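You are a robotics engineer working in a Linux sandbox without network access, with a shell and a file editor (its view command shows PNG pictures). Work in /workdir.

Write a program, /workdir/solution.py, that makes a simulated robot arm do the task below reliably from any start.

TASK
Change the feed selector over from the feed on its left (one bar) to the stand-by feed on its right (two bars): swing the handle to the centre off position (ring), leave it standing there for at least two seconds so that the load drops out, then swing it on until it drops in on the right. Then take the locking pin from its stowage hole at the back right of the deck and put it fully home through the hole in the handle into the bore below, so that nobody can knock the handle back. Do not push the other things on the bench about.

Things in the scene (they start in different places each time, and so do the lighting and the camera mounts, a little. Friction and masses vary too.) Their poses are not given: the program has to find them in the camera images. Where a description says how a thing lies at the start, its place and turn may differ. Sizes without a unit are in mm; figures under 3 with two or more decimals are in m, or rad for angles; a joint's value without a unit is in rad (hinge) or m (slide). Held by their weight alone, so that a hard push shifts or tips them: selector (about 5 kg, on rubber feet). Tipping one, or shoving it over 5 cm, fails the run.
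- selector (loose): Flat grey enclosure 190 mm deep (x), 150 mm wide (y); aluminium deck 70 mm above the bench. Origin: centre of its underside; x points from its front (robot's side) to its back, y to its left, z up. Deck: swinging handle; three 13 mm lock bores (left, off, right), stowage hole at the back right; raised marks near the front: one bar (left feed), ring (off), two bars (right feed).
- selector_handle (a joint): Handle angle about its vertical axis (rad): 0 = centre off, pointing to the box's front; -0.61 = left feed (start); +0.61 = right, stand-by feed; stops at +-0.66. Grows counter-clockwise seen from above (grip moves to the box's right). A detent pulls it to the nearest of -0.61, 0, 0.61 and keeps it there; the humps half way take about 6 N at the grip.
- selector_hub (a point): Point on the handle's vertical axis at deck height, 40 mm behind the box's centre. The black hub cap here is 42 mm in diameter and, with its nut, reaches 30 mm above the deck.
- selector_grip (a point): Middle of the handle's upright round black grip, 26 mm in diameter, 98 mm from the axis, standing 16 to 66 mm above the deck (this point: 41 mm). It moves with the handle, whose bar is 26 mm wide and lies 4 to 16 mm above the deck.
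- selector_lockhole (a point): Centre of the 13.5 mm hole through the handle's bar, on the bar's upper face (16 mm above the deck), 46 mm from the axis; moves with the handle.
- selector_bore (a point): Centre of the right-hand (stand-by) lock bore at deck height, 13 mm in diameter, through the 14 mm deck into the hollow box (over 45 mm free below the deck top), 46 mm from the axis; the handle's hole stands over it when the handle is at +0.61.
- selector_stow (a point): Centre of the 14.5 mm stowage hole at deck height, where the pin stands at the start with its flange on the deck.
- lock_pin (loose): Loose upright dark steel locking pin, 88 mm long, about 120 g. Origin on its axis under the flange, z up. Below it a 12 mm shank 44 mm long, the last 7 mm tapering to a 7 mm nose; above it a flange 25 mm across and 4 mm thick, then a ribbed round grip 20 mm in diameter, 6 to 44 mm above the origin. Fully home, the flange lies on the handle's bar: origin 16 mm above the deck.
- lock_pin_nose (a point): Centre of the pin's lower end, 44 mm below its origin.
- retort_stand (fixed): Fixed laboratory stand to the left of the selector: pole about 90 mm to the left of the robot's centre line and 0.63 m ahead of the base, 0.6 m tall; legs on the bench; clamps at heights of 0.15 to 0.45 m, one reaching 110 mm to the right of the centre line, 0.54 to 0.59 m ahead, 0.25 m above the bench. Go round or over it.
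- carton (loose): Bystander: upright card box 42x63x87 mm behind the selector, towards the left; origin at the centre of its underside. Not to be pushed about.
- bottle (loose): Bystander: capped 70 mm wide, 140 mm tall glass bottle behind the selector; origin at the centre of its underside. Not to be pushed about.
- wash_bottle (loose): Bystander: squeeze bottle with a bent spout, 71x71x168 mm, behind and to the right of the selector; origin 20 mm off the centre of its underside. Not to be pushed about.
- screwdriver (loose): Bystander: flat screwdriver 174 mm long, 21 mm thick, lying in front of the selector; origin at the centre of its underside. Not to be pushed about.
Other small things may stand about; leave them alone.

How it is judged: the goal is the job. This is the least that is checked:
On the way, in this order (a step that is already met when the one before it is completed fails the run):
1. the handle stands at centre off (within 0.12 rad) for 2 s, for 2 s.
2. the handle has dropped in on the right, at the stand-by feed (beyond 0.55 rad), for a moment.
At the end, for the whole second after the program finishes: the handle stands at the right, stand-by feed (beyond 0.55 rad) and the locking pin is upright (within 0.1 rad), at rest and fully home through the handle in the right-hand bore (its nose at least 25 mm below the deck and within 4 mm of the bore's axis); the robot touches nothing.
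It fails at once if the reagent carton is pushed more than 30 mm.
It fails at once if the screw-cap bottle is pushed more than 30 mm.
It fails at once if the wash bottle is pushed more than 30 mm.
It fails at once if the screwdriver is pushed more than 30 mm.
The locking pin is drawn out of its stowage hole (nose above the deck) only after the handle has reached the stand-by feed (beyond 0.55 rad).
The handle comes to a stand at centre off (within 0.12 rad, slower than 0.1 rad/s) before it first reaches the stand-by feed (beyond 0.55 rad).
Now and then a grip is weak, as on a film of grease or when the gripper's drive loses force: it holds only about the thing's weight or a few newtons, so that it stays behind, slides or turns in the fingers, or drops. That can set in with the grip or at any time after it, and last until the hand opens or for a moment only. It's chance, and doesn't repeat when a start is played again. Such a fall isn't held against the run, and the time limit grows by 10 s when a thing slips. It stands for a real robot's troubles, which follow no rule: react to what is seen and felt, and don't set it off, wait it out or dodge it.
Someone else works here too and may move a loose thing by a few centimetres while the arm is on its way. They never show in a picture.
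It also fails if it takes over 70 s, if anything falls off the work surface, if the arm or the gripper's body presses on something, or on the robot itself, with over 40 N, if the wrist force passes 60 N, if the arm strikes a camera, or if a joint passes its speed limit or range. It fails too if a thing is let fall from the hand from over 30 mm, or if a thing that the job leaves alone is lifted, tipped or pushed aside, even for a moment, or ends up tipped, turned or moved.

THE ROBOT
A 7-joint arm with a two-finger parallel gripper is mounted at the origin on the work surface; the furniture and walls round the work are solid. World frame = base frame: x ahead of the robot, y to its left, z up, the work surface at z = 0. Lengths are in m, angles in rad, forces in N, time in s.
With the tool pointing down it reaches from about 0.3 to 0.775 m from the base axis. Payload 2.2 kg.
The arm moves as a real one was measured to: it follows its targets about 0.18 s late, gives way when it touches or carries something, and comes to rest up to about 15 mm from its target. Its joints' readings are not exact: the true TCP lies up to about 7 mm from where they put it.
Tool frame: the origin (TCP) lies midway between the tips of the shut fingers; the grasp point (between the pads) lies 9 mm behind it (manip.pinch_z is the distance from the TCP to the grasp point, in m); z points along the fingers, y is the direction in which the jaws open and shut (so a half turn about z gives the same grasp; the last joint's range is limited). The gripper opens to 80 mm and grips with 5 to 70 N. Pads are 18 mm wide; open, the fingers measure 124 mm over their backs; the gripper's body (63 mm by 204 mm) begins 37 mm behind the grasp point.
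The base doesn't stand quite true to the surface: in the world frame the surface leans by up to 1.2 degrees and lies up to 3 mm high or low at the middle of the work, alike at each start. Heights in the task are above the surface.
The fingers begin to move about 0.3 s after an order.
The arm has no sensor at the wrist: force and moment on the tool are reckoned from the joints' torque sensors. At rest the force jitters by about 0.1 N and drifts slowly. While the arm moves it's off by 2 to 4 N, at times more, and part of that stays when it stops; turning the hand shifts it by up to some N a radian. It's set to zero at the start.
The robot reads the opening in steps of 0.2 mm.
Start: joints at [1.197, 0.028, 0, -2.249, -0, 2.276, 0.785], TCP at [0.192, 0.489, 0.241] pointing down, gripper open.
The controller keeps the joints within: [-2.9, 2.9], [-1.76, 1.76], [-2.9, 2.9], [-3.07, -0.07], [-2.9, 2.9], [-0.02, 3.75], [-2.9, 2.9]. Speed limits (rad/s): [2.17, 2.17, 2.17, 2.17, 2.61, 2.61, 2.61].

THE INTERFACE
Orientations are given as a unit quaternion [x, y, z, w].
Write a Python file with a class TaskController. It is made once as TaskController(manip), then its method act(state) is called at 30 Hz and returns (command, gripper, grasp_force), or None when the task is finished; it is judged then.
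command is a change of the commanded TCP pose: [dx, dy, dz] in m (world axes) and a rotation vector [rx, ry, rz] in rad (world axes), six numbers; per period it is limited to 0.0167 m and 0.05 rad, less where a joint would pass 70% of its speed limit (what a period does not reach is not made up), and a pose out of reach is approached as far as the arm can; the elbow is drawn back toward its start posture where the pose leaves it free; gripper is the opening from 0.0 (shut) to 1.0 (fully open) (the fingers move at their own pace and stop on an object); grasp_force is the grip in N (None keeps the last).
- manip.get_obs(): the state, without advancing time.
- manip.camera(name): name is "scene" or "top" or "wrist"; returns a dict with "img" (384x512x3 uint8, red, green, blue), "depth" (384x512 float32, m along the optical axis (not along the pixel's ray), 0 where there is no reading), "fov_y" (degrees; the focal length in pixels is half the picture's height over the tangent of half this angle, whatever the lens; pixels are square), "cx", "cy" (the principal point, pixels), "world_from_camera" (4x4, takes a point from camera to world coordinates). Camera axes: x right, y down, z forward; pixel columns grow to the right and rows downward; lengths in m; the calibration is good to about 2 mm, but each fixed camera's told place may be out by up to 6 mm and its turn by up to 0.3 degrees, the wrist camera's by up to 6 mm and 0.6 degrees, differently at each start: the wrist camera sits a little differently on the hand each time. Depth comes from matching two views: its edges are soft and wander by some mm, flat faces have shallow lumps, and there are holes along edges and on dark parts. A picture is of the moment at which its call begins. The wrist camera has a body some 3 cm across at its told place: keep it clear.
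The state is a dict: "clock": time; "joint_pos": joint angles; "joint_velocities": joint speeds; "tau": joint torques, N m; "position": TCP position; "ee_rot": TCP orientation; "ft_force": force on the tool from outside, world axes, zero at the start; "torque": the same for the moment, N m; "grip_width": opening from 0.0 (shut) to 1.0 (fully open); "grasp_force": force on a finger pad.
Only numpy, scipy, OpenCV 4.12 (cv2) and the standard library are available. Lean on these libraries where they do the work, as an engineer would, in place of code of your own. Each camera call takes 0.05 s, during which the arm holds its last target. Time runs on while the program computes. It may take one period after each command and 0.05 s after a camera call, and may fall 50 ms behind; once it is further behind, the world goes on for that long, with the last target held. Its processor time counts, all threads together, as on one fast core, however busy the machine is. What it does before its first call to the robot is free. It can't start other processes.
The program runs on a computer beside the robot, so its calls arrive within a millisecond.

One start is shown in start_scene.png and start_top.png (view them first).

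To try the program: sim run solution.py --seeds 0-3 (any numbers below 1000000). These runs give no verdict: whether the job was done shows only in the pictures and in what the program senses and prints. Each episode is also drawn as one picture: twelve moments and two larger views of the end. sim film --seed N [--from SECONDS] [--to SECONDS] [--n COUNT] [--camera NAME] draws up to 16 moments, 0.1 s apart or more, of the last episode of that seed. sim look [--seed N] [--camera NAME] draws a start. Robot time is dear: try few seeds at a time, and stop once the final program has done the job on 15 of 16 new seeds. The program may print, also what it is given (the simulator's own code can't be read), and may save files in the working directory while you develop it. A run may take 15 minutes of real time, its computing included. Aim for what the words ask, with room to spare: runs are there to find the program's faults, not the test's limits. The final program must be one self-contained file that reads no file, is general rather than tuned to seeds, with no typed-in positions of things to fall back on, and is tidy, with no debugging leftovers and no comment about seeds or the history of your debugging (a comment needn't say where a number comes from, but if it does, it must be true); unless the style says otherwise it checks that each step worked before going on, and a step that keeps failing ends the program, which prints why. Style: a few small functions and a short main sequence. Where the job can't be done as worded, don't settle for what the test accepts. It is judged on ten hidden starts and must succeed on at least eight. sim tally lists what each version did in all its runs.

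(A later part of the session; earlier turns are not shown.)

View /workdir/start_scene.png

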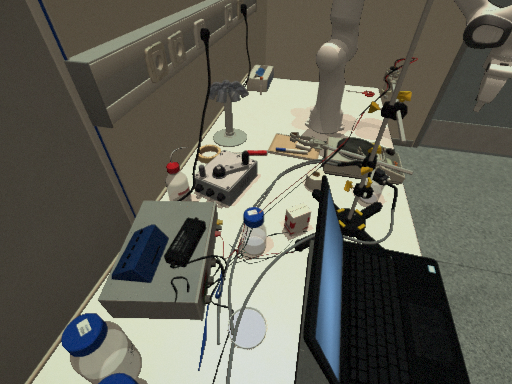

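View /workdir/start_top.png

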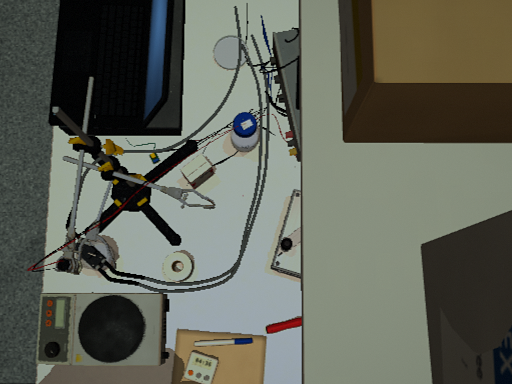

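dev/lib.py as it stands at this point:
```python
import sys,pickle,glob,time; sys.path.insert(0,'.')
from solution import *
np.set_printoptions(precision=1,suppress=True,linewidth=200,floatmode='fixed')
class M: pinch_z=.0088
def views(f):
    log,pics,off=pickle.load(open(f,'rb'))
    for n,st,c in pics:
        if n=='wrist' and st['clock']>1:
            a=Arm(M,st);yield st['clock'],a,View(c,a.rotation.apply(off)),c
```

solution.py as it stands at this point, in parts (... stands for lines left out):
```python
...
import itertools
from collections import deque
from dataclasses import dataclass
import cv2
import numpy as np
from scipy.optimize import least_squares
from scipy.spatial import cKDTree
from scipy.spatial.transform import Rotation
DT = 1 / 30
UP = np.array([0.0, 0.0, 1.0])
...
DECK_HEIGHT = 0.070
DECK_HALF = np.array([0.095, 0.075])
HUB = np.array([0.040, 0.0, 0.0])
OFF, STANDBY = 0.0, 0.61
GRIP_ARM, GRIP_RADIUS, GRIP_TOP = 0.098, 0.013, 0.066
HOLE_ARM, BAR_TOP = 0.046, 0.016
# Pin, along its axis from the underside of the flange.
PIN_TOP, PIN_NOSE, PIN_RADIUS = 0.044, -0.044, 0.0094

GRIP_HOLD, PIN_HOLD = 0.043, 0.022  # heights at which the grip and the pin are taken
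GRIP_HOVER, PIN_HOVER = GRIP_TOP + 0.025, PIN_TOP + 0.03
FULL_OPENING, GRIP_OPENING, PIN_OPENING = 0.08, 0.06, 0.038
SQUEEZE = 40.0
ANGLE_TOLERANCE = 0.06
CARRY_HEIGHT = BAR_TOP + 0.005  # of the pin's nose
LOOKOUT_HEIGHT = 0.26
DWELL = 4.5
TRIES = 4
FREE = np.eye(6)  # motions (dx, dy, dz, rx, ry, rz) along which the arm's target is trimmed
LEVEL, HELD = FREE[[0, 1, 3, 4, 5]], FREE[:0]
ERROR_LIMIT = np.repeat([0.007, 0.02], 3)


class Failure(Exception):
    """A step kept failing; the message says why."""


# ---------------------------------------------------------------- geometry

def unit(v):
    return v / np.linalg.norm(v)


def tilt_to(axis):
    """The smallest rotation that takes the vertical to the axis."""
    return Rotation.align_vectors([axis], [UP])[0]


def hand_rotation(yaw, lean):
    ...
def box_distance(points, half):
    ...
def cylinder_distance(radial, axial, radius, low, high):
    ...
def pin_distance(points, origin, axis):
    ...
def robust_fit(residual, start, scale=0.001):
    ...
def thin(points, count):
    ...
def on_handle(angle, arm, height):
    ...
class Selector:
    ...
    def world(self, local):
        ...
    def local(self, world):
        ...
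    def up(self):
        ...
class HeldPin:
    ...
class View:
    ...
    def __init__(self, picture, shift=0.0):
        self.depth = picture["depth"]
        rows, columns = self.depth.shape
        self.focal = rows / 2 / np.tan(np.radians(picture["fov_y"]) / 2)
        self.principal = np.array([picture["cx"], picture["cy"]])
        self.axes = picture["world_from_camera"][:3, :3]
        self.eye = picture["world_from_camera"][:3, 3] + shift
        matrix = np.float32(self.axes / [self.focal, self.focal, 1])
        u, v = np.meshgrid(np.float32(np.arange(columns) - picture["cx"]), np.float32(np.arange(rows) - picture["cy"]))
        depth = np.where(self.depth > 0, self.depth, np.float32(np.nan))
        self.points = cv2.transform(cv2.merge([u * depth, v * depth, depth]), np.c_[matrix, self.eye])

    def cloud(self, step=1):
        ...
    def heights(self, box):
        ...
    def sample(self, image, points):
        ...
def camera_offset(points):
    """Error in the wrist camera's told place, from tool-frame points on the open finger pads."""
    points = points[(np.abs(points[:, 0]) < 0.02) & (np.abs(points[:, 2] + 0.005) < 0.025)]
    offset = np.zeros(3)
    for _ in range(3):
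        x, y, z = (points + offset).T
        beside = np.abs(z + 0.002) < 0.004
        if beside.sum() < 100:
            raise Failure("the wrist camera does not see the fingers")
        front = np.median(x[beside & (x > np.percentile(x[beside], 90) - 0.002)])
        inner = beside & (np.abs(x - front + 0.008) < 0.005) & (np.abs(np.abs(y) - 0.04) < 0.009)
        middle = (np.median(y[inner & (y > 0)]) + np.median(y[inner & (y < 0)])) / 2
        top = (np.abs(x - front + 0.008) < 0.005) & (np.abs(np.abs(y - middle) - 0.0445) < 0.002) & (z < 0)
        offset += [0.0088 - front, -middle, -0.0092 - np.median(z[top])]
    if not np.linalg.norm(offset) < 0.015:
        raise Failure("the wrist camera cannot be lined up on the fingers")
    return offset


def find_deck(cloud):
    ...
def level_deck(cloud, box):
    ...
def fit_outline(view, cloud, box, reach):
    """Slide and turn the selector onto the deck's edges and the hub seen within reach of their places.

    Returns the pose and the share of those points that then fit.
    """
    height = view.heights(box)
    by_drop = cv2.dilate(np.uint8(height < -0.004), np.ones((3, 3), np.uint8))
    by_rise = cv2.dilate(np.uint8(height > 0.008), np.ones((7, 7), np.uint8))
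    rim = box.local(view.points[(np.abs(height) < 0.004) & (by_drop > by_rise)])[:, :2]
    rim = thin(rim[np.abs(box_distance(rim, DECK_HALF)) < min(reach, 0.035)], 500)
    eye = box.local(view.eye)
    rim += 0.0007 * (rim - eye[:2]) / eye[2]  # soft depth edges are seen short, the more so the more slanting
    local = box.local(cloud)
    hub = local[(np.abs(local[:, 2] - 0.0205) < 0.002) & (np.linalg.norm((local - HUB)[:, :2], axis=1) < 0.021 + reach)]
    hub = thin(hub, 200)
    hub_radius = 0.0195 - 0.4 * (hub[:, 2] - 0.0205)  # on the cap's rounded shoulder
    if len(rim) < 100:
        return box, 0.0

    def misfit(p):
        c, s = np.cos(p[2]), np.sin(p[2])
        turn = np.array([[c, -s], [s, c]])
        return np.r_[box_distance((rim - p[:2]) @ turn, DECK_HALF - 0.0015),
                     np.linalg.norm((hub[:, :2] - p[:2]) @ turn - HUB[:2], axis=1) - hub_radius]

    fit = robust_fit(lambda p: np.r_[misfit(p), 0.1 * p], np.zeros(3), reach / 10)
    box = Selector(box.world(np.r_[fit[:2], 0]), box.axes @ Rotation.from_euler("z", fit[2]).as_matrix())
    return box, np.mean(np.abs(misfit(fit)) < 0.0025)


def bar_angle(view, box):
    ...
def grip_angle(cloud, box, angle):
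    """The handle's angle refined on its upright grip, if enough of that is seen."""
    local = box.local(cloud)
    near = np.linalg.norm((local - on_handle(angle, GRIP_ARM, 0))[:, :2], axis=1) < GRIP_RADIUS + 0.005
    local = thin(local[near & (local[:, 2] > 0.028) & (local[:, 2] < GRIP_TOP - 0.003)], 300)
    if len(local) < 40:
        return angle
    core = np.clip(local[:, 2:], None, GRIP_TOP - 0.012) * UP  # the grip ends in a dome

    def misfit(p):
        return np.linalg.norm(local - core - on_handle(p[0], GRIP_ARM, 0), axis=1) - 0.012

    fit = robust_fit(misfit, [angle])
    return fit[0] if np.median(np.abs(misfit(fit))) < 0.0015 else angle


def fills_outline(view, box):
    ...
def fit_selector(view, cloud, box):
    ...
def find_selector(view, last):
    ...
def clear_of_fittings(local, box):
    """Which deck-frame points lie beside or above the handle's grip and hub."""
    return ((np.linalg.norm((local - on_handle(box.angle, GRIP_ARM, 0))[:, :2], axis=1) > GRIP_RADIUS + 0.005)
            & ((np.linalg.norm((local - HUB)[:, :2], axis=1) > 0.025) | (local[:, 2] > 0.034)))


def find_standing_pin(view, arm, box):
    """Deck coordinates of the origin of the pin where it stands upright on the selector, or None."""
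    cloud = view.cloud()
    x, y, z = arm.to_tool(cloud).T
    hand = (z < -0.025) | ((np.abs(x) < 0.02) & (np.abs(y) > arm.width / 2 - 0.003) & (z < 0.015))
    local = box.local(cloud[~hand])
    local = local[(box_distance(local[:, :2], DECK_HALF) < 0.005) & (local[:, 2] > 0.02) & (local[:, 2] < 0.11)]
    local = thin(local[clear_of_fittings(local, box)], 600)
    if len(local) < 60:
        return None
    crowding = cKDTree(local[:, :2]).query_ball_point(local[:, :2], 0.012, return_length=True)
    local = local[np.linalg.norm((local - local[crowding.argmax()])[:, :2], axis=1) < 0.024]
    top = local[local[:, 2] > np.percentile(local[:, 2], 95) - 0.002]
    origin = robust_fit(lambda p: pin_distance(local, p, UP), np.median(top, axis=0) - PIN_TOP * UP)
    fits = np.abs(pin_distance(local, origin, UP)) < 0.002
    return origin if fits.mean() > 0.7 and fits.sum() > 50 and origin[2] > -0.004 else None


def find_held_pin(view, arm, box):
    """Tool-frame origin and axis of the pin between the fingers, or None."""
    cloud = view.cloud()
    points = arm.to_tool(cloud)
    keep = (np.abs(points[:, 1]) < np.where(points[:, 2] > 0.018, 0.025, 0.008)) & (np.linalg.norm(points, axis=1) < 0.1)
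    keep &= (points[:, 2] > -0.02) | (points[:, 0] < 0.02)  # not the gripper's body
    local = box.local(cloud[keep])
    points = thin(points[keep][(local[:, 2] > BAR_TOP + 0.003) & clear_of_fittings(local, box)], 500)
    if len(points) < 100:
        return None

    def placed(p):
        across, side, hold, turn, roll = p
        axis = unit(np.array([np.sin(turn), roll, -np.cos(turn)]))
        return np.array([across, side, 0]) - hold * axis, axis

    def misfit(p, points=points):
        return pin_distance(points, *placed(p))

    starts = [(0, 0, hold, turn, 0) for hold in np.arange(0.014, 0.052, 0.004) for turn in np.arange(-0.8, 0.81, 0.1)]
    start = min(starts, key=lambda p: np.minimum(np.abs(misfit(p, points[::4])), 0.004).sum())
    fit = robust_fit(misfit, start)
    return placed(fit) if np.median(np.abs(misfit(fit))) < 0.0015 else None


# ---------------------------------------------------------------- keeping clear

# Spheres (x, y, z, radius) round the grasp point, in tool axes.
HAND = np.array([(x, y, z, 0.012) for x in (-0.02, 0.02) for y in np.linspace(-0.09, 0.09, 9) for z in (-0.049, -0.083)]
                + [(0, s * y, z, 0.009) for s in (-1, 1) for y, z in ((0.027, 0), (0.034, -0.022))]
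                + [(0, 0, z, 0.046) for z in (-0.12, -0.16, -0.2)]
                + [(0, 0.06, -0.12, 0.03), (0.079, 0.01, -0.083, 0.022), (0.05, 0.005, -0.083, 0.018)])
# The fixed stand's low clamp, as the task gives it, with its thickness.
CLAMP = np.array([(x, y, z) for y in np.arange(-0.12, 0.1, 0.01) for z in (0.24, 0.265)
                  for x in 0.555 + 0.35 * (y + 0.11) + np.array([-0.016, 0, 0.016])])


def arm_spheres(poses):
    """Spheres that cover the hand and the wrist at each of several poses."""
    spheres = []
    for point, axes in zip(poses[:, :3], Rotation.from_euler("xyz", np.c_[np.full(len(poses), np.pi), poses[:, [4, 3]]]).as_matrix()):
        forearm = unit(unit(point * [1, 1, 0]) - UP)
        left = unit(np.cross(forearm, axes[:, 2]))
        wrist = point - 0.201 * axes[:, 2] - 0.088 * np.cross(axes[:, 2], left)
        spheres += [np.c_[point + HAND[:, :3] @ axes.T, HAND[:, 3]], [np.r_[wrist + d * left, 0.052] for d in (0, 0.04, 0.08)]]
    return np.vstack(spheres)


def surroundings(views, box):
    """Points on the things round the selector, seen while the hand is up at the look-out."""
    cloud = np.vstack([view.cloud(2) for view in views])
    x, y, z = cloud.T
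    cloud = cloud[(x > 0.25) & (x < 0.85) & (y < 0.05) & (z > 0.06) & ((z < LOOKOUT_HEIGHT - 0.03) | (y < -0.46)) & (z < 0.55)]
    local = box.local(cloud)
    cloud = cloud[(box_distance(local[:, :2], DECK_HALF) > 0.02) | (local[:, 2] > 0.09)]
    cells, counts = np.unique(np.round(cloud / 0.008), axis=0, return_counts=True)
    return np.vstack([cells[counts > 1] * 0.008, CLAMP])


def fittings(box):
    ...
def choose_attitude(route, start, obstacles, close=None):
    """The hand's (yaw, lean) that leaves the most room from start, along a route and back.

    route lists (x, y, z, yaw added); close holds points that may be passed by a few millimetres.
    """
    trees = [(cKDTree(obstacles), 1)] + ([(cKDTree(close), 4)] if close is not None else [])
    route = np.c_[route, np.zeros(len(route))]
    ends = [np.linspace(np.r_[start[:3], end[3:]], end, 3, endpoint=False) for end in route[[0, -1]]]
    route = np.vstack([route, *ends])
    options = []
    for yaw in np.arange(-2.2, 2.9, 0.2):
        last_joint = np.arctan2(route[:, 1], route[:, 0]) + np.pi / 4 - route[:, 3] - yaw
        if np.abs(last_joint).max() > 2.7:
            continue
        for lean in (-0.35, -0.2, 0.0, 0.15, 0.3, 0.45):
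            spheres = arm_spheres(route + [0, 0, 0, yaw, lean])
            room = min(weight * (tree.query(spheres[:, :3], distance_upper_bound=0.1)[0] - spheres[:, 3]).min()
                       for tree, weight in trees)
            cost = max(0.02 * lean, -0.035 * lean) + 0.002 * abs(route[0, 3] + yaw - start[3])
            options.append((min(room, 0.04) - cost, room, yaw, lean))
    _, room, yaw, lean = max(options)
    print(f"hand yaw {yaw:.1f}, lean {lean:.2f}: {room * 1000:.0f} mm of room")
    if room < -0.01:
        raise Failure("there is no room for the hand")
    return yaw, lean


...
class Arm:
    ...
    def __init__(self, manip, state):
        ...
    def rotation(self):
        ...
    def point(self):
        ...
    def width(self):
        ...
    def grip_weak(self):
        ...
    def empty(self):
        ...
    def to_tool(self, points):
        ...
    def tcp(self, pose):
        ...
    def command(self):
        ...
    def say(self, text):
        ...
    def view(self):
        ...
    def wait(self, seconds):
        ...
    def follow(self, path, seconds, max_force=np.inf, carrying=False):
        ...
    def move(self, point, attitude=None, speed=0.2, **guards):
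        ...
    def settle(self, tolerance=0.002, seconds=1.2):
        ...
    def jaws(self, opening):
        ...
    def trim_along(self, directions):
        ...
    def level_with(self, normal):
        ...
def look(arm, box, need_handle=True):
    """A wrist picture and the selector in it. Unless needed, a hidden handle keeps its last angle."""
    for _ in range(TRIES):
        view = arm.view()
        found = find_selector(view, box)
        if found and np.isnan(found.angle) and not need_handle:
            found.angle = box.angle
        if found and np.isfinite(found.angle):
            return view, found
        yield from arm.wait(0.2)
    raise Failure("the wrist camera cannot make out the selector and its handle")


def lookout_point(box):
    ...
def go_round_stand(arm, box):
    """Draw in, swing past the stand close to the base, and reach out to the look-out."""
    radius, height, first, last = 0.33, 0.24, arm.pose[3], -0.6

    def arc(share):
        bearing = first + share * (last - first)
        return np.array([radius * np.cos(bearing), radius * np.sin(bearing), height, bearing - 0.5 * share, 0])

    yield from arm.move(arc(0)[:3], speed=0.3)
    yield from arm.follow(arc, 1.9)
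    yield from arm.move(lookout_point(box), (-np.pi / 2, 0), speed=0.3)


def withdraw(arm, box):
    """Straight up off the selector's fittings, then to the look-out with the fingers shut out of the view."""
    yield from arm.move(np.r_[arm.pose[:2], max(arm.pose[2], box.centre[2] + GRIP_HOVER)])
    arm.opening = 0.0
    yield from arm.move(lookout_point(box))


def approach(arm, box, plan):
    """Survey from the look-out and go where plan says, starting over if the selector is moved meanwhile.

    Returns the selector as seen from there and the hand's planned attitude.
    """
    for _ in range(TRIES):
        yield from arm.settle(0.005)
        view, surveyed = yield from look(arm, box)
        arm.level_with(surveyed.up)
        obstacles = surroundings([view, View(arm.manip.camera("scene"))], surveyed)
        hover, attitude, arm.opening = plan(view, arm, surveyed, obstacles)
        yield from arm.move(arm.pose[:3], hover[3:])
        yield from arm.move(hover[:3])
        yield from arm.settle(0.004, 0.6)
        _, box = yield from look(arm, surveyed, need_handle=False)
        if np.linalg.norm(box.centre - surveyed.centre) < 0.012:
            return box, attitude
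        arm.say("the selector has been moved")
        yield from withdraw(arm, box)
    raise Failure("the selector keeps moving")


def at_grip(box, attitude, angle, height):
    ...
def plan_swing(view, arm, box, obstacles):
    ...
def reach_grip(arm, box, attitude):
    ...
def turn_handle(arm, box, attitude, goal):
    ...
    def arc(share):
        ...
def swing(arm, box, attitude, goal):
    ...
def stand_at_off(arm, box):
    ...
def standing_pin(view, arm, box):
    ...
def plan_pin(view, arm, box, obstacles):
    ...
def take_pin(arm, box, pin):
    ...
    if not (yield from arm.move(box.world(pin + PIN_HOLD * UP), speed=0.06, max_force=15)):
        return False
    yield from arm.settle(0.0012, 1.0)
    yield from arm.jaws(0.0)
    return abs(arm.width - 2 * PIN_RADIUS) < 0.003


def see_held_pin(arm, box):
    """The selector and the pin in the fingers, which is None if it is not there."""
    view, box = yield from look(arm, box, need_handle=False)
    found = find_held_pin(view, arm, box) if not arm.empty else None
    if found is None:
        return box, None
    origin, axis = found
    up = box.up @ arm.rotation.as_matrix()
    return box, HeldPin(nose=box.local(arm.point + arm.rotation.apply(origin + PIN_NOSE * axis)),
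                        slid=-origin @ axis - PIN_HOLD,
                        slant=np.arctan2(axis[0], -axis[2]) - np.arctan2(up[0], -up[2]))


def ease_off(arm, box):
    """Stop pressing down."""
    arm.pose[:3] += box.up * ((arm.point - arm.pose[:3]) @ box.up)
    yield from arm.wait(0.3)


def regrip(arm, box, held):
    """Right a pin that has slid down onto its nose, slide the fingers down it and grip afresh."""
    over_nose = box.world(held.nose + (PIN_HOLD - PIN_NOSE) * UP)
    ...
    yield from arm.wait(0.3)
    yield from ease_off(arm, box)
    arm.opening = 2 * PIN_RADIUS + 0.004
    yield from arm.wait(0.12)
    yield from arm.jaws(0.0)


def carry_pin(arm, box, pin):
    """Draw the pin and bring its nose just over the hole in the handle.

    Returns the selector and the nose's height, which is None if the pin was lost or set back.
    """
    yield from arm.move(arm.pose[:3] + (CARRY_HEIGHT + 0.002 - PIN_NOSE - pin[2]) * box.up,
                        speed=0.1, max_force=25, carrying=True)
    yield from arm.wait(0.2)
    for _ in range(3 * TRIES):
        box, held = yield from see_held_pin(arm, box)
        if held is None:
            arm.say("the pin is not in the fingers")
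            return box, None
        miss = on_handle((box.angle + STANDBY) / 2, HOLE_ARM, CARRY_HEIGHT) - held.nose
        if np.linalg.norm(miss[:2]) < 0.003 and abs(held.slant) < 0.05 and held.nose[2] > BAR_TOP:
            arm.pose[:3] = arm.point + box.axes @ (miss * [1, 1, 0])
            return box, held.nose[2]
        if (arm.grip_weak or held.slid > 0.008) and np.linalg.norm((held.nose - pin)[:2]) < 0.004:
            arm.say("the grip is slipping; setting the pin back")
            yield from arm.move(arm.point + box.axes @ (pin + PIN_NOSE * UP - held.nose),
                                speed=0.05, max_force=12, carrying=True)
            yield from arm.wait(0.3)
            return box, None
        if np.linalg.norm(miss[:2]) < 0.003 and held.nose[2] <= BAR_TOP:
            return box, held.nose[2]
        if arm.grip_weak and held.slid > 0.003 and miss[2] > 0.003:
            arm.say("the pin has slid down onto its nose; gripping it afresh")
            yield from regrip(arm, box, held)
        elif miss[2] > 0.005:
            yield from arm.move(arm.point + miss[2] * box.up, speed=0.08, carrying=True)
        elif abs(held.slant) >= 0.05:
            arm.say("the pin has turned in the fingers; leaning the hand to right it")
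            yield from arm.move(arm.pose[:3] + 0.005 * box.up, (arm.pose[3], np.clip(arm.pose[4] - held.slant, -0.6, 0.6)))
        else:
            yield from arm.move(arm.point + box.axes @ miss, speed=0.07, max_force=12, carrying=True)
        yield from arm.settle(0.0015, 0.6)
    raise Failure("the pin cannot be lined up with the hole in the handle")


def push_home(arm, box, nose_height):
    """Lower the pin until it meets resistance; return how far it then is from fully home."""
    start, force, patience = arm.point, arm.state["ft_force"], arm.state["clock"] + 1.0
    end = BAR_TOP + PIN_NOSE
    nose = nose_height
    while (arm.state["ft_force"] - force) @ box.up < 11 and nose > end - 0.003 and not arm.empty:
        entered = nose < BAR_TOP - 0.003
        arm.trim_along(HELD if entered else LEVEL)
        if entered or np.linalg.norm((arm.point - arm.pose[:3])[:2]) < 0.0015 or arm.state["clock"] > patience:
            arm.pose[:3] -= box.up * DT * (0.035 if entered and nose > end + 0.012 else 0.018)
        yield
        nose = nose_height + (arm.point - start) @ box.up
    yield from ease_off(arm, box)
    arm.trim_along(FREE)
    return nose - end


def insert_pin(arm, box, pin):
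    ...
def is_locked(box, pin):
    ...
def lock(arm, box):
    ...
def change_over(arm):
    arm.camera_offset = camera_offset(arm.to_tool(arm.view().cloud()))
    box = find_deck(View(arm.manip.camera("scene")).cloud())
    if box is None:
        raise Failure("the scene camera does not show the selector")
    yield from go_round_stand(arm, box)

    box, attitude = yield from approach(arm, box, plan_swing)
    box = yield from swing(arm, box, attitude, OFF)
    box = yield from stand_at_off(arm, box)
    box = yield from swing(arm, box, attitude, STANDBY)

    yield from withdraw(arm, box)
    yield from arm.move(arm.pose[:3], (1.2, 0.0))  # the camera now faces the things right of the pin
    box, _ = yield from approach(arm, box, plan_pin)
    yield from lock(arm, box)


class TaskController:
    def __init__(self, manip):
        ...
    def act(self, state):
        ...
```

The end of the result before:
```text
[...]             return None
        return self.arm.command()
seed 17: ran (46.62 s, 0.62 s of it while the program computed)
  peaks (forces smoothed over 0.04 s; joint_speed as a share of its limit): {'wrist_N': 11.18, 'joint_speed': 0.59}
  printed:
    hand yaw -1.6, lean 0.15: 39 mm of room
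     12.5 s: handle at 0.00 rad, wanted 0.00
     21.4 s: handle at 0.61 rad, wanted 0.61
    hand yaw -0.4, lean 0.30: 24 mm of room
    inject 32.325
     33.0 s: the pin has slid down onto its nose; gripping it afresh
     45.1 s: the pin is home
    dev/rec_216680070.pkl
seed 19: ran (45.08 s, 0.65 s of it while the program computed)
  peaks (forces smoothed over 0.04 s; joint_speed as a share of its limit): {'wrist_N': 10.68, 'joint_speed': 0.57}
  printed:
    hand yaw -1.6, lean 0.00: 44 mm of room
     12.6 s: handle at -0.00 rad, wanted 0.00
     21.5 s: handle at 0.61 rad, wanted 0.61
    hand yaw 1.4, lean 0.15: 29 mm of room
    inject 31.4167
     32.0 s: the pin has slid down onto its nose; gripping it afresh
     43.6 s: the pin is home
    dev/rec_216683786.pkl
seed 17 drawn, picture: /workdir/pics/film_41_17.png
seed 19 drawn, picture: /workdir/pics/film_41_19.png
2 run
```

```bash
cd /workdir; python3 - <<'E'
s=open('solution.py').read()
def cut(a,b,new):
    global s
    i=s.index(a);j=s.index(b,i);s=s[:i]+new+s[j:]
def rep(a,b):
    global s
    assert a in s,a
    s=s.replace(a,b)
cut("GRIP_HOLD, PIN_HOLD =","class Failure",'''# Heights of the grasp point: above the deck for the grip, above the pin's origin for the pin.
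GRIP_HOLD, GRIP_HOVER = 0.043, GRIP_TOP + 0.025
PIN_HOLD, PIN_HOVER = 0.022, PIN_TOP + 0.03
CARRY_HEIGHT = BAR_TOP + 0.005  # of the pin's nose above the deck
LOOKOUT_HEIGHT = 0.26
FULL_OPENING, GRIP_OPENING, PIN_OPENING = 0.08, 0.06, 0.038
SQUEEZE = 40.0
ANGLE_TOLERANCE = 0.06
DWELL = 4.5  # at centre off; the load needs two seconds to drop out
TRIES = 4

# Sets of motions (dx, dy, dz, rx, ry, rz) along which the arm's target is trimmed.
FREE = np.eye(6)
LEVEL, HELD = FREE[[0, 1, 3, 4, 5]], FREE[:0]
ERROR_LIMIT = np.repeat([0.007, 0.02], 3)


''')
rep("# The fixed stand's low clamp, as the task gives it, with its thickness.","# Keep-out points on the fixed stand's low clamp, whose jaws are too thin to show well in depth.")
rep("""        u, v = np.meshgrid(np.float32(np.arange(columns) - picture["cx"]), np.float32(np.arange(rows) - picture["cy"]))""",
"""        u, v = np.float32(np.meshgrid(np.arange(columns) - picture["cx"], np.arange(rows) - picture["cy"]))""")
rep("""        offset += [0.0088 - front""","""        # The pad's camera-side face and upper face belong 8.8 and 9.2 mm from the grasp point.
        offset += [0.0088 - front""")
rep("""    hub = local[(np.abs(local[:, 2] - 0.0205) < 0.002) & (np.linalg.norm((local - HUB)[:, :2], axis=1) < 0.021 + reach)]
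    hub = thin(hub, 200)
""","""    hub = thin(local[(np.abs(local[:, 2] - 0.0205) < 0.002) & (apart(local, HUB) < 0.021 + reach)], 200)
""")
rep("def tilt_to(",'''def apart(a, b):
    """Horizontal distance."""
    return np.linalg.norm((a - b)[..., :2], axis=-1)


def tilt_to(''')
import re
s=s.replace("np.linalg.norm((local - on_handle(angle, GRIP_ARM, 0))[:, :2], axis=1)","apart(local, on_handle(angle, GRIP_ARM, 0))")
s=s.replace("np.linalg.norm((local - on_handle(box.angle, GRIP_ARM, 0))[:, :2], axis=1)","apart(local, on_handle(box.angle, GRIP_ARM, 0))")
s=s.replace("np.linalg.norm((local - HUB)[:, :2], axis=1)","apart(local, HUB)")
rep("np.linalg.norm((local - local[crowding.argmax()])[:, :2], axis=1)","apart(local, local[crowding.argmax()])")
rep("np.linalg.norm((arm.point - arm.pose[:3])[:2])","apart(arm.point, arm.pose[:3])")
rep("""    keep = (np.abs(points[:, 1]) < np.where(points[:, 2] > 0.018, 0.025, 0.008)) & (np.linalg.norm(points, axis=1) < 0.1)
    keep &= (points[:, 2] > -0.02) | (points[:, 0] < 0.02)  # not the gripper's body
""","""    x, y, z = points.T
    hand = (np.abs(y) > np.where(z > 0.018, 0.025, 0.008)) | ((z < -0.02) & (x > 0.02))
    keep = ~hand & (np.linalg.norm(points, axis=1) < 0.1)
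""")
cut("def arm_spheres","def surroundings",'''def arm_spheres(poses):
    """Spheres that cover the hand and the wrist at each of several poses."""
    spheres = []
    for pose in poses:
        point, axes = pose[:3], hand_rotation(*pose[3:]).as_matrix()
        forearm = unit(unit(point * [1, 1, 0]) - UP)
        left = unit(np.cross(forearm, axes[:, 2]))
        wrist = point - 0.201 * axes[:, 2] - 0.088 * np.cross(axes[:, 2], left)
        spheres.append(np.c_[point + HAND[:, :3] @ axes.T, HAND[:, 3]])
        spheres.append([np.r_[wrist + d * left, 0.052] for d in (0, 0.04, 0.08)])
    return np.vstack(spheres)


''')
cut("def see_held_pin","def ease_off",'''def see_held_pin(arm, box):
    """The selector and the pin in the fingers, which is None if it cannot be made out there."""
    for _ in range(TRIES):
        view, box = yield from look(arm, box, need_handle=False)
        if arm.empty:
            break
        if found := find_held_pin(view, arm, box):
            origin, axis = found
            up = box.up @ arm.rotation.as_matrix()
            return box, HeldPin(nose=box.local(arm.point + arm.rotation.apply(origin + PIN_NOSE * axis)),
                                slid=-origin @ axis - PIN_HOLD,
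                                slant=np.arctan2(axis[0], -axis[2]) - np.arctan2(up[0], -up[2]))
        yield from arm.wait(0.15)
    return box, None


''')
cut("def carry_pin","def push_home",'''def set_back(arm, box, held, pin):
    """Lower the pin to where it stood."""
    yield from arm.move(arm.point + box.axes @ (pin + PIN_NOSE * UP - held.nose),
                        speed=0.05, max_force=12, carrying=True)
    yield from arm.wait(0.3)


def carry_step(arm, box, held, miss):
    """The next move towards the hole: mend the grip, gain height, right the pin, or go across."""
    if arm.grip_weak and held.slid > 0.003 and miss[2] > 0.003:
        arm.say("the pin has slid down onto its nose; gripping it afresh")
        yield from regrip(arm, box, held)
    elif miss[2] > 0.005:
        yield from arm.move(arm.point + miss[2] * box.up, speed=0.08, carrying=True)
    elif abs(held.slant) >= MAX_SLANT:
        arm.say("the pin has turned in the fingers; leaning the hand to right it")
        lean = np.clip(arm.pose[4] - held.slant, -0.6, 0.6)
        yield from arm.move(arm.pose[:3] + 0.005 * box.up, (arm.pose[3], lean))
    else:
        yield from arm.move(arm.point + box.axes @ miss, speed=0.07, max_force=12, carrying=True)
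    yield from arm.settle(0.0015, 0.6)


def carry_pin(arm, box, pin):
    """Draw the pin from where it stands and bring its nose to the hole in the handle.

    Returns the selector and the nose's height, which is None if the pin was lost or set back.
    """
    lift = CARRY_HEIGHT + 0.002 - PIN_NOSE - pin[2]
    yield from arm.move(arm.pose[:3] + lift * box.up, speed=0.1, max_force=25, carrying=True)
    yield from arm.wait(0.2)
    for _ in range(3 * TRIES):
        box, held = yield from see_held_pin(arm, box)
        if held is None:
            if not arm.empty and apart(box.local(arm.point), pin) > 0.006:
                raise Failure("the pin cannot be made out in the fingers")
            arm.say("the pin has slipped from the fingers")
            return box, None
        miss = on_handle((box.angle + STANDBY) / 2, HOLE_ARM, CARRY_HEIGHT) - held.nose
        if apart(miss, 0) < 0.003 and (abs(held.slant) < MAX_SLANT or held.nose[2] < BAR_TOP - 0.003):
            arm.pose[:3] = arm.point + box.axes @ (miss * [1, 1, 0])
            return box, held.nose[2]
        if (arm.grip_weak or held.slid > 0.008) and apart(held.nose, pin) < 0.004:
            arm.say("the grip is slipping; setting the pin back")
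            yield from set_back(arm, box, held, pin)
            return box, None
        yield from carry_step(arm, box, held, miss)
    raise Failure("the pin cannot be lined up with the hole in the handle")


''')
rep("ANGLE_TOLERANCE = 0.06\n","ANGLE_TOLERANCE, MAX_SLANT = 0.06, 0.05\n")
rep("""    print(f"hand yaw {yaw:.1f}, lean {lean:.2f}: {room * 1000:.0f} mm of room")""","""    print(f"hand at yaw {yaw:.1f}, lean {lean:.2f}: {min(room, 0.1) * 1000:.0f} mm of room")""")
open('solution.py','w').write(s)
E
awk 'length>120{print FILENAME": "FNR}' solution.py; wc -l solution.py
cat > dev/clear.py <<'E'
from lib import *
top=View(pickle.load(open(sorted(glob.glob('dev/cap_*'))[0],'rb'))['top']).cloud()
top=top[(top[:,2]>.15)&(top[:,2]<.7)&(top[:,0]>.36)&(top[:,1]>0)&(top[:,1]<.3)]
for f in sorted(glob.glob('dev/rec_*'))[8:]:
    log,pics,off=pickle.load(open(f,'rb'))
    k=[i for i,p in enumerate(pics) if p[0]=='scene'][-1];st=pics[k-1][1];a=Arm(M,st)
    w=View(pics[k-1][2],a.rotation.apply(off));b=find_selector(w,find_deck(View(pics[1][2]).cloud()))
    ob=surroundings([w,View(pics[k][2])],b)[:-len(CLAMP)];o=[]
    L=log[::2];P=np.array([np.r_[l['point'],Rotation.from_quat(l['ee_rot']).as_euler('xyz')[[2,1]]] for l in L]);S=arm_spheres(P);n=len(S)//len(P)
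    for name,c in(('things',ob),('clamp',CLAMP),('stand',top)):
        d=cKDTree(c).query(S[:,:3])[0]-S[:,3];i=d.argmin();o.append('%s %.0f mm @%.1f s'%(name,d[i]*1000,L[i//n]['clock']))
    print(*o,'| q7 max %.2f q4 min %.2f'%(max(abs(l['joint_pos'][6]) for l in log),min(l['joint_pos'][3] for l in log)),sep='  ')
E
python3 dev/clear.py
```

```text
solution.py: 385
876 solution.py
things 32 mm @26.0 s  clamp 28 mm @27.5 s  stand 9 mm @2.2 s  | q7 max 1.93 q4 min -2.88
things 32 mm @28.6 s  clamp 39 mm @35.5 s  stand 9 mm @2.2 s  | q7 max 1.99 q4 min -2.88
things 27 mm @28.1 s  clamp 27 mm @35.4 s  stand 9 mm @2.2 s  | q7 max 2.03 q4 min -2.88
things 21 mm @36.2 s  clamp 17 mm @7.5 s  stand 9 mm @2.2 s  | q7 max 1.96 q4 min -2.88
things 27 mm @31.1 s  clamp 19 mm @38.5 s  stand 9 mm @2.2 s  | q7 max 1.90 q4 min -2.88
things 30 mm @28.4 s  clamp 25 mm @35.0 s  stand 9 mm @2.3 s  | q7 max 1.88 q4 min -2.88
things 11 mm @20.7 s  clamp 29 mm @34.8 s  stand 9 mm @2.2 s  | q7 max 1.96 q4 min -2.88
things 19 mm @21.1 s  clamp 38 mm @40.5 s  stand 9 mm @2.2 s  | q7 max 1.98 q4 min -2.88
things 21 mm @28.5 s  clamp 23 mm @43.7 s  stand 9 mm @2.2 s  | q7 max 1.99 q4 min -2.88
things 24 mm @37.3 s  clamp 37 mm @29.7 s  stand 9 mm @2.2 s  | q7 max 2.54 q4 min -2.88
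things 38 mm @30.6 s  clamp 26 mm @30.6 s  stand 9 mm @2.3 s  | q7 max 2.46 q4 min -2.88
things -5 mm @21.7 s  clamp 53 mm @9.5 s  stand 9 mm @2.2 s  | q7 max 1.91 q4 min -2.88
things 29 mm @30.1 s  clamp 38 mm @10.9 s  stand 9 mm @2.2 s  | q7 max 2.58 q4 min -2.88
things 38 mm @29.7 s  clamp 20 mm @39.6 s  stand 9 mm @2.2 s  | q7 max 2.46 q4 min -2.88
things 6 mm @21.9 s  clamp 47 mm @29.8 s  stand 9 mm @2.2 s  | q7 max 2.50 q4 min -2.88
```

```bash
cd /workdir; sed -i "s/o.append('%s %.0f mm @%.1f s'%(name,d\[i\]\*1000,L\[i\/\/n\]\['clock'\]))/o.append('%s %.0f @%.1f #%d %s %s'%(name,d[i]*1000,L[i\/\/n]['clock'],i%n,S[i]*1000,c[cKDTree(c).query(S[i,:3])[1]]*1000)) if d[i]<.02 else 0/" dev/clear.py; python3 dev/clear.py; sed -n 385p solution.py;  sed -n 365,440p solution.py
```

```text
stand 9 @2.2 #44 [384.1 127.3 322.7  22.0] [414.3 126.8 330.3]  | q7 max 1.93 q4 min -2.88
stand 9 @2.2 #44 [384.0 127.3 322.7  22.0] [414.3 126.8 330.3]  | q7 max 1.99 q4 min -2.88
stand 9 @2.2 #44 [384.1 127.3 322.7  22.0] [414.3 126.8 330.3]  | q7 max 2.03 q4 min -2.88
clamp 17 @7.5 #6 [ 520.5 -133.3  219.2   12.0] [ 535.5 -120.0  240.0]  stand 9 @2.2 #44 [384.0 127.3 322.7  22.0] [414.3 126.8 330.3]  | q7 max 1.96 q4 min -2.88
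clamp 19 @38.5 #48 [ 548.9 -160.4  323.7   52.0] [ 551.5 -120.0  265.0]  stand 9 @2.2 #44 [384.0 127.3 322.7  22.0] [414.3 126.8 330.3]  | q7 max 1.90 q4 min -2.88
stand 9 @2.3 #44 [384.0 127.3 322.7  22.0] [414.3 126.8 330.3]  | q7 max 1.88 q4 min -2.88
things 11 @20.7 #34 [ 461.6 -417.7  165.8   12.0] [ 464.0 -440.0  160.0]  stand 9 @2.2 #44 [384.0 127.3 322.7  22.0] [414.3 126.8 330.3]  | q7 max 1.96 q4 min -2.88
things 19 @21.1 #34 [ 465.6 -411.3  166.6   12.0] [ 456.0 -440.0  160.0]  stand 9 @2.2 #44 [384.0 127.3 322.7  22.0] [414.3 126.8 330.3]  | q7 max 1.98 q4 min -2.88
stand 9 @2.2 #44 [384.0 127.3 322.7  22.0] [414.3 126.8 330.3]  | q7 max 1.99 q4 min -2.88
stand 9 @2.2 #44 [384.0 127.3 322.7  22.0] [414.3 126.8 330.3]  | q7 max 2.54 q4 min -2.88
stand 9 @2.3 #44 [384.1 127.3 322.7  22.0] [414.3 126.8 330.3]  | q7 max 2.46 q4 min -2.88
things -5 @21.7 #34 [ 444.5 -442.2  175.1   12.0] [ 440.0 -448.0  176.0]  stand 9 @2.2 #44 [384.0 127.3 322.7  22.0] [414.3 126.8 330.3]  | q7 max 1.91 q4 min -2.88
stand 9 @2.2 #44 [384.0 127.3 322.7  22.0] [414.3 126.8 330.3]  | q7 max 2.58 q4 min -2.88
stand 9 @2.2 #44 [384.1 127.3 322.7  22.0] [414.3 126.8 330.3]  | q7 max 2.46 q4 min -2.88
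things 6 @21.9 #34 [ 418.5 -435.7  175.3   12.0] [ 432.0 -448.0  176.0]  stand 9 @2.2 #44 [384.0 127.3 322.7  22.0] [414.3 126.8 330.3]  | q7 max 2.50 q4 min -2.88
    cloud = cloud[(x > 0.25) & (x < 0.85) & (y < 0.05) & (z > 0.06) & ((z < LOOKOUT_HEIGHT - 0.03) | (y < -0.46)) & (z < 0.55)]
                  for x in 0.555 + 0.35 * (y + 0.11) + np.array([-0.016, 0, 0.016])])


def arm_spheres(poses):
    """Spheres that cover the hand and the wrist at each of several poses."""
    spheres = []
    for pose in poses:
        point, axes = pose[:3], hand_rotation(*pose[3:]).as_matrix()
        forearm = unit(unit(point * [1, 1, 0]) - UP)
        left = unit(np.cross(forearm, axes[:, 2]))
        wrist = point - 0.201 * axes[:, 2] - 0.088 * np.cross(axes[:, 2], left)
        spheres.append(np.c_[point + HAND[:, :3] @ axes.T, HAND[:, 3]])
        spheres.append([np.r_[wrist + d * left, 0.052] for d in (0, 0.04, 0.08)])
    return np.vstack(spheres)


def surroundings(views, box):
    """Points on the things round the selector, seen while the hand is up at the look-out."""
    cloud = np.vstack([view.cloud(2) for view in views])
    x, y, z = cloud.T
    cloud = cloud[(x > 0.25) & (x < 0.85) & (y < 0.05) & (z > 0.06) & ((z < LOOKOUT_HEIGHT - 0.03) | (y < -0.46)) & (z < 0.55)]
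    local = box.local(cloud)
    cloud = cloud[(box_distance(local[:, :2], DECK_HALF) > 0.02) | (local[:, 2] > 0.09)]
    cells, counts = np.unique(np.round(cloud / 0.008), axis=0, return_counts=True)
    return np.vstack([cells[counts > 1] * 0.008, CLAMP])


def fittings(box):
    """Points on the selector's grip and hub."""
    turn = np.linspace(0, 2 * np.pi, 16, endpoint=False)
    ring = np.c_[np.cos(turn), np.sin(turn), 0 * turn]
    grip = [on_handle(box.angle, GRIP_ARM, z) + GRIP_RADIUS * ring for z in np.arange(GRIP_TOP - 0.002, 0.02, -0.008)]
    return box.world(np.vstack(grip + [HUB + 0.021 * ring + 0.024 * UP]))


def choose_attitude(route, start, obstacles, close=None):
    """The hand's (yaw, lean) that leaves the most room from start, along a route and back.

    route lists (x, y, z, yaw added); close holds points that may be passed by a few millimetres.
    """
    trees = [(cKDTree(obstacles), 1)] + ([(cKDTree(close), 4)] if close is not None else [])
    route = np.c_[route, np.zeros(len(route))]
    ends = [np.linspace(np.r_[start[:3], end[3:]], end, 3, endpoint=False) for end in route[[0, -1]]]
    route = np.vstack([route, *ends])
    options = []
    for yaw in np.arange(-2.2, 2.9, 0.2):
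        last_joint = np.arctan2(route[:, 1], route[:, 0]) + np.pi / 4 - route[:, 3] - yaw
        if np.abs(last_joint).max() > 2.7:
            continue
        for lean in (-0.35, -0.2, 0.0, 0.15, 0.3, 0.45):
            spheres = arm_spheres(route + [0, 0, 0, yaw, lean])
            room = min(weight * (tree.query(spheres[:, :3], distance_upper_bound=0.1)[0] - spheres[:, 3]).min()
                       for tree, weight in trees)
            cost = max(0.02 * lean, -0.035 * lean) + 0.002 * abs(route[0, 3] + yaw - start[3])
            options.append((min(room, 0.04) - cost, room, yaw, lean))
    _, room, yaw, lean = max(options)
    print(f"hand at yaw {yaw:.1f}, lean {lean:.2f}: {min(room, 0.1) * 1000:.0f} mm of room")
    if room < -0.01:
        raise Failure("there is no room for the hand")
    return yaw, lean


# ---------------------------------------------------------------- moving

class Arm:
    """Follows hand poses, trimming the commanded pose until the measured one agrees."""

    def __init__(self, manip, state):
        self.manip, self.state = manip, state
        self.sent = state["position"].copy(), self.rotation
        camera_side = self.rotation.apply([1, 0, 0])
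        self.pose = np.r_[self.point, np.arctan2(camera_side[1], camera_side[0]), 0.0]
        self.level, self.normals = Rotation.identity(), []
        self.delayed = deque([self.pose.copy()] * 4, maxlen=4)
        self.lagged = np.array([self.pose, self.pose])
        self.trim, self.error = np.zeros(6), np.zeros(6)
```

```bash
cd /workdir; python3 - <<'E'
s=open('solution.py').read()
def cut(a,b,new):
    global s
    i=s.index(a);j=s.index(b,i);s=s[:i]+new+s[j:]
def rep(a,b):
    global s
    assert a in s,a
    s=s.replace(a,b)
rep("""    cloud = cloud[(x > 0.25) & (x < 0.85) & (y < 0.05) & (z > 0.06) & ((z < LOOKOUT_HEIGHT - 0.03) | (y < -0.46)) & (z < 0.55)]
""","""    not_robot = (x > 0.25) & ((z < LOOKOUT_HEIGHT - 0.03) | (y < -0.46))
    cloud = cloud[not_robot & (x < 0.85) & (y < 0.05) & (z > 0.06) & (z < 0.55)]
""")
rep("= 0.33, 0.24, arm.pose[3], -0.6","= 0.32, 0.22, arm.pose[3], -0.6")
rep("""    yield from arm.move(arc(0)[:3], speed=0.3)""","""    arm.opening = 0.0
    yield from arm.move(arc(0)[:3], speed=0.3)""")
rep("lookout_point(box), (-np.pi / 2, 0), speed=0.3)","lookout_point(box), (0, 0), speed=0.3)")
rep("LOOKOUT_HEIGHT = 0.26\n","LOOKOUT_HEIGHT = 0.26\nFACING_RIGHT, FACING_LEFT = 1.2, -1.4  # hand yaws at which the wrist camera looks to that side\n")
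cut("def approach(","        hover, attitude, arm.opening",'''def survey(arm, box, yaws):
    """Look round from the look-out; return the last picture, the selector in it and the obstacles."""
    views = []
    for yaw in yaws:
        yield from arm.move(arm.pose[:3], (yaw, 0.0))
        yield from arm.settle(0.005, 0.6)
        view, box = yield from look(arm, box, need_handle=yaw == yaws[-1] and np.isnan(box.angle))
        views.append(view)
        arm.level_with(box.up)
    return view, box, surroundings(views + [View(arm.manip.camera("scene"))], box)


def approach(arm, box, plan, yaws):
    """Survey and go where plan says, starting over if the selector is moved meanwhile.

    Returns the selector as seen from there and the hand's planned attitude.
    """
    for _ in range(TRIES):
        view, surveyed, obstacles = yield from survey(arm, box, yaws)
''')
rep("""        if found and np.isnan(found.angle) and not need_handle:
            found.angle = box.angle
        if found and np.isfinite(found.angle):
            return view, found
""","""        if found and np.isfinite(found.angle):
            return view, found
        if found and not need_handle:
            return view, Selector(found.centre, found.axes, box.angle)
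""")
rep("need_handle=yaw == yaws[-1] and np.isnan(box.angle))","need_handle=yaw == yaws[-1])")
rep("approach(arm, box, plan_swing)","approach(arm, box, plan_swing, [FACING_RIGHT, FACING_LEFT])")
rep("approach(arm, box, plan_pin)","approach(arm, box, plan_pin, [FACING_RIGHT])")
rep("    yield from arm.move(arm.pose[:3], (1.2, 0.0))  # the camera now faces the things right of the pin\n","")
rep("""    local = box.local(cloud)
    near = apart""","""    local = box.local(cloud)
    near = apart""")
open('solution.py','w').write(s)
E
sim run solution.py --seeds 100-107
```

```text
seed 100: ran (44.47 s, 0.5 s of it while the program computed)
  peaks (forces smoothed over 0.04 s; joint_speed as a share of its limit): {'wrist_N': 9.84, 'joint_speed': 0.57}
  printed:
    hand at yaw -0.8, lean 0.45: 35 mm of room
     16.3 s: handle at 0.00 rad, wanted 0.00
     25.2 s: handle at 0.61 rad, wanted 0.61
    hand at yaw -0.2, lean 0.30: 25 mm of room
     43.1 s: the pin is home
seed 101: ran (42.33 s, 0.49 s of it while the program computed)
  peaks (forces smoothed over 0.04 s; joint_speed as a share of its limit): {'wrist_N': 12.35, 'joint_speed': 0.63}
  printed:
    hand at yaw -1.0, lean 0.00: 40 mm of room
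     15.5 s: handle at 0.00 rad, wanted 0.00
     24.4 s: handle at 0.60 rad, wanted 0.61
    hand at yaw 1.4, lean 0.15: 30 mm of room
     40.9 s: the pin is home
seed 102: ran (41.9 s, 0.47 s of it while the program computed)
  peaks (forces smoothed over 0.04 s; joint_speed as a share of its limit): {'wrist_N': 10.01, 'joint_speed': 0.63}
  printed:
    hand at yaw -0.8, lean 0.00: 43 mm of room
     15.4 s: handle at 0.00 rad, wanted 0.00
     24.3 s: handle at 0.61 rad, wanted 0.61
    hand at yaw 1.4, lean 0.15: 23 mm of room
     40.5 s: the pin is home
seed 103: ran (41.33 s, 0.53 s of it while the program computed)
  peaks (forces smoothed over 0.04 s; joint_speed as a share of its limit): {'wrist_N': 7.45, 'joint_speed': 0.63}
  printed:
    hand at yaw 1.0, lean 0.00: 49 mm of room
     16.7 s: handle at -0.00 rad, wanted 0.00
     25.6 s: handle at 0.60 rad, wanted 0.61
    hand at yaw 1.4, lean 0.00: 20 mm of room
     39.9 s: the pin is home
seed 104: ran (42.82 s, 0.55 s of it while the program computed)
  peaks (forces smoothed over 0.04 s; joint_speed as a share of its limit): {'wrist_N': 12.43, 'joint_speed': 0.61}
  printed:
    hand at yaw 1.0, lean 0.15: 39 mm of room
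     16.7 s: handle at -0.00 rad, wanted 0.00
     25.6 s: handle at 0.60 rad, wanted 0.61
    hand at yaw 1.6, lean 0.30: 19 mm of room
     41.4 s: the pin is home
seed 105: ran (44.97 s, 0.63 s of it while the program computed)
  peaks (forces smoothed over 0.04 s; joint_speed as a share of its limit): {'wrist_N': 10.76, 'joint_speed': 0.63}
  printed:
    hand at yaw -1.4, lean 0.00: 42 mm of room
     16.0 s: handle at 0.00 rad, wanted 0.00
     24.9 s: handle at 0.61 rad, wanted 0.61
    hand at yaw -0.4, lean 0.45: 28 mm of room
     43.5 s: the pin is home
seed 106: ran (44.89 s, 0.49 s of it while the program computed)
  peaks (forces smoothed over 0.04 s; joint_speed as a share of its limit): {'wrist_N': 11.2, 'joint_speed': 0.6}
  printed:
    hand at yaw -1.4, lean 0.15: 40 mm of room
     16.3 s: handle at 0.00 rad, wanted 0.00
     25.2 s: handle at 0.60 rad, wanted 0.61
    hand at yaw -2.0, lean 0.15: 18 mm of room
     43.5 s: the pin is home
seed 107: ran (43.16 s, 0.59 s of it while the program computed)
  peaks (forces smoothed over 0.04 s; joint_speed as a share of its limit): {'wrist_N': 12.89, 'joint_speed': 0.61}
  printed:
    hand at yaw -1.6, lean 0.00: 40 mm of room
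     16.3 s: handle at -0.00 rad, wanted 0.00
     25.3 s: handle at 0.61 rad, wanted 0.61
    hand at yaw 1.4, lean 0.00: 26 mm of room
     41.8 s: the pin is home
seed 100 drawn, picture: /workdir/pics/film_49_100.png
seed 101 drawn, picture: /workdir/pics/film_49_101.png
seed 102 drawn, picture: /workdir/pics/film_49_102.png
seed 103 drawn, picture: /workdir/pics/film_49_103.png
seed 104 drawn, picture: /workdir/pics/film_49_104.png
seed 105 drawn, picture: /workdir/pics/film_49_105.png
seed 106 drawn, picture: /workdir/pics/film_49_106.png
seed 107 drawn, picture: /workdir/pics/film_49_107.png
8 run
```

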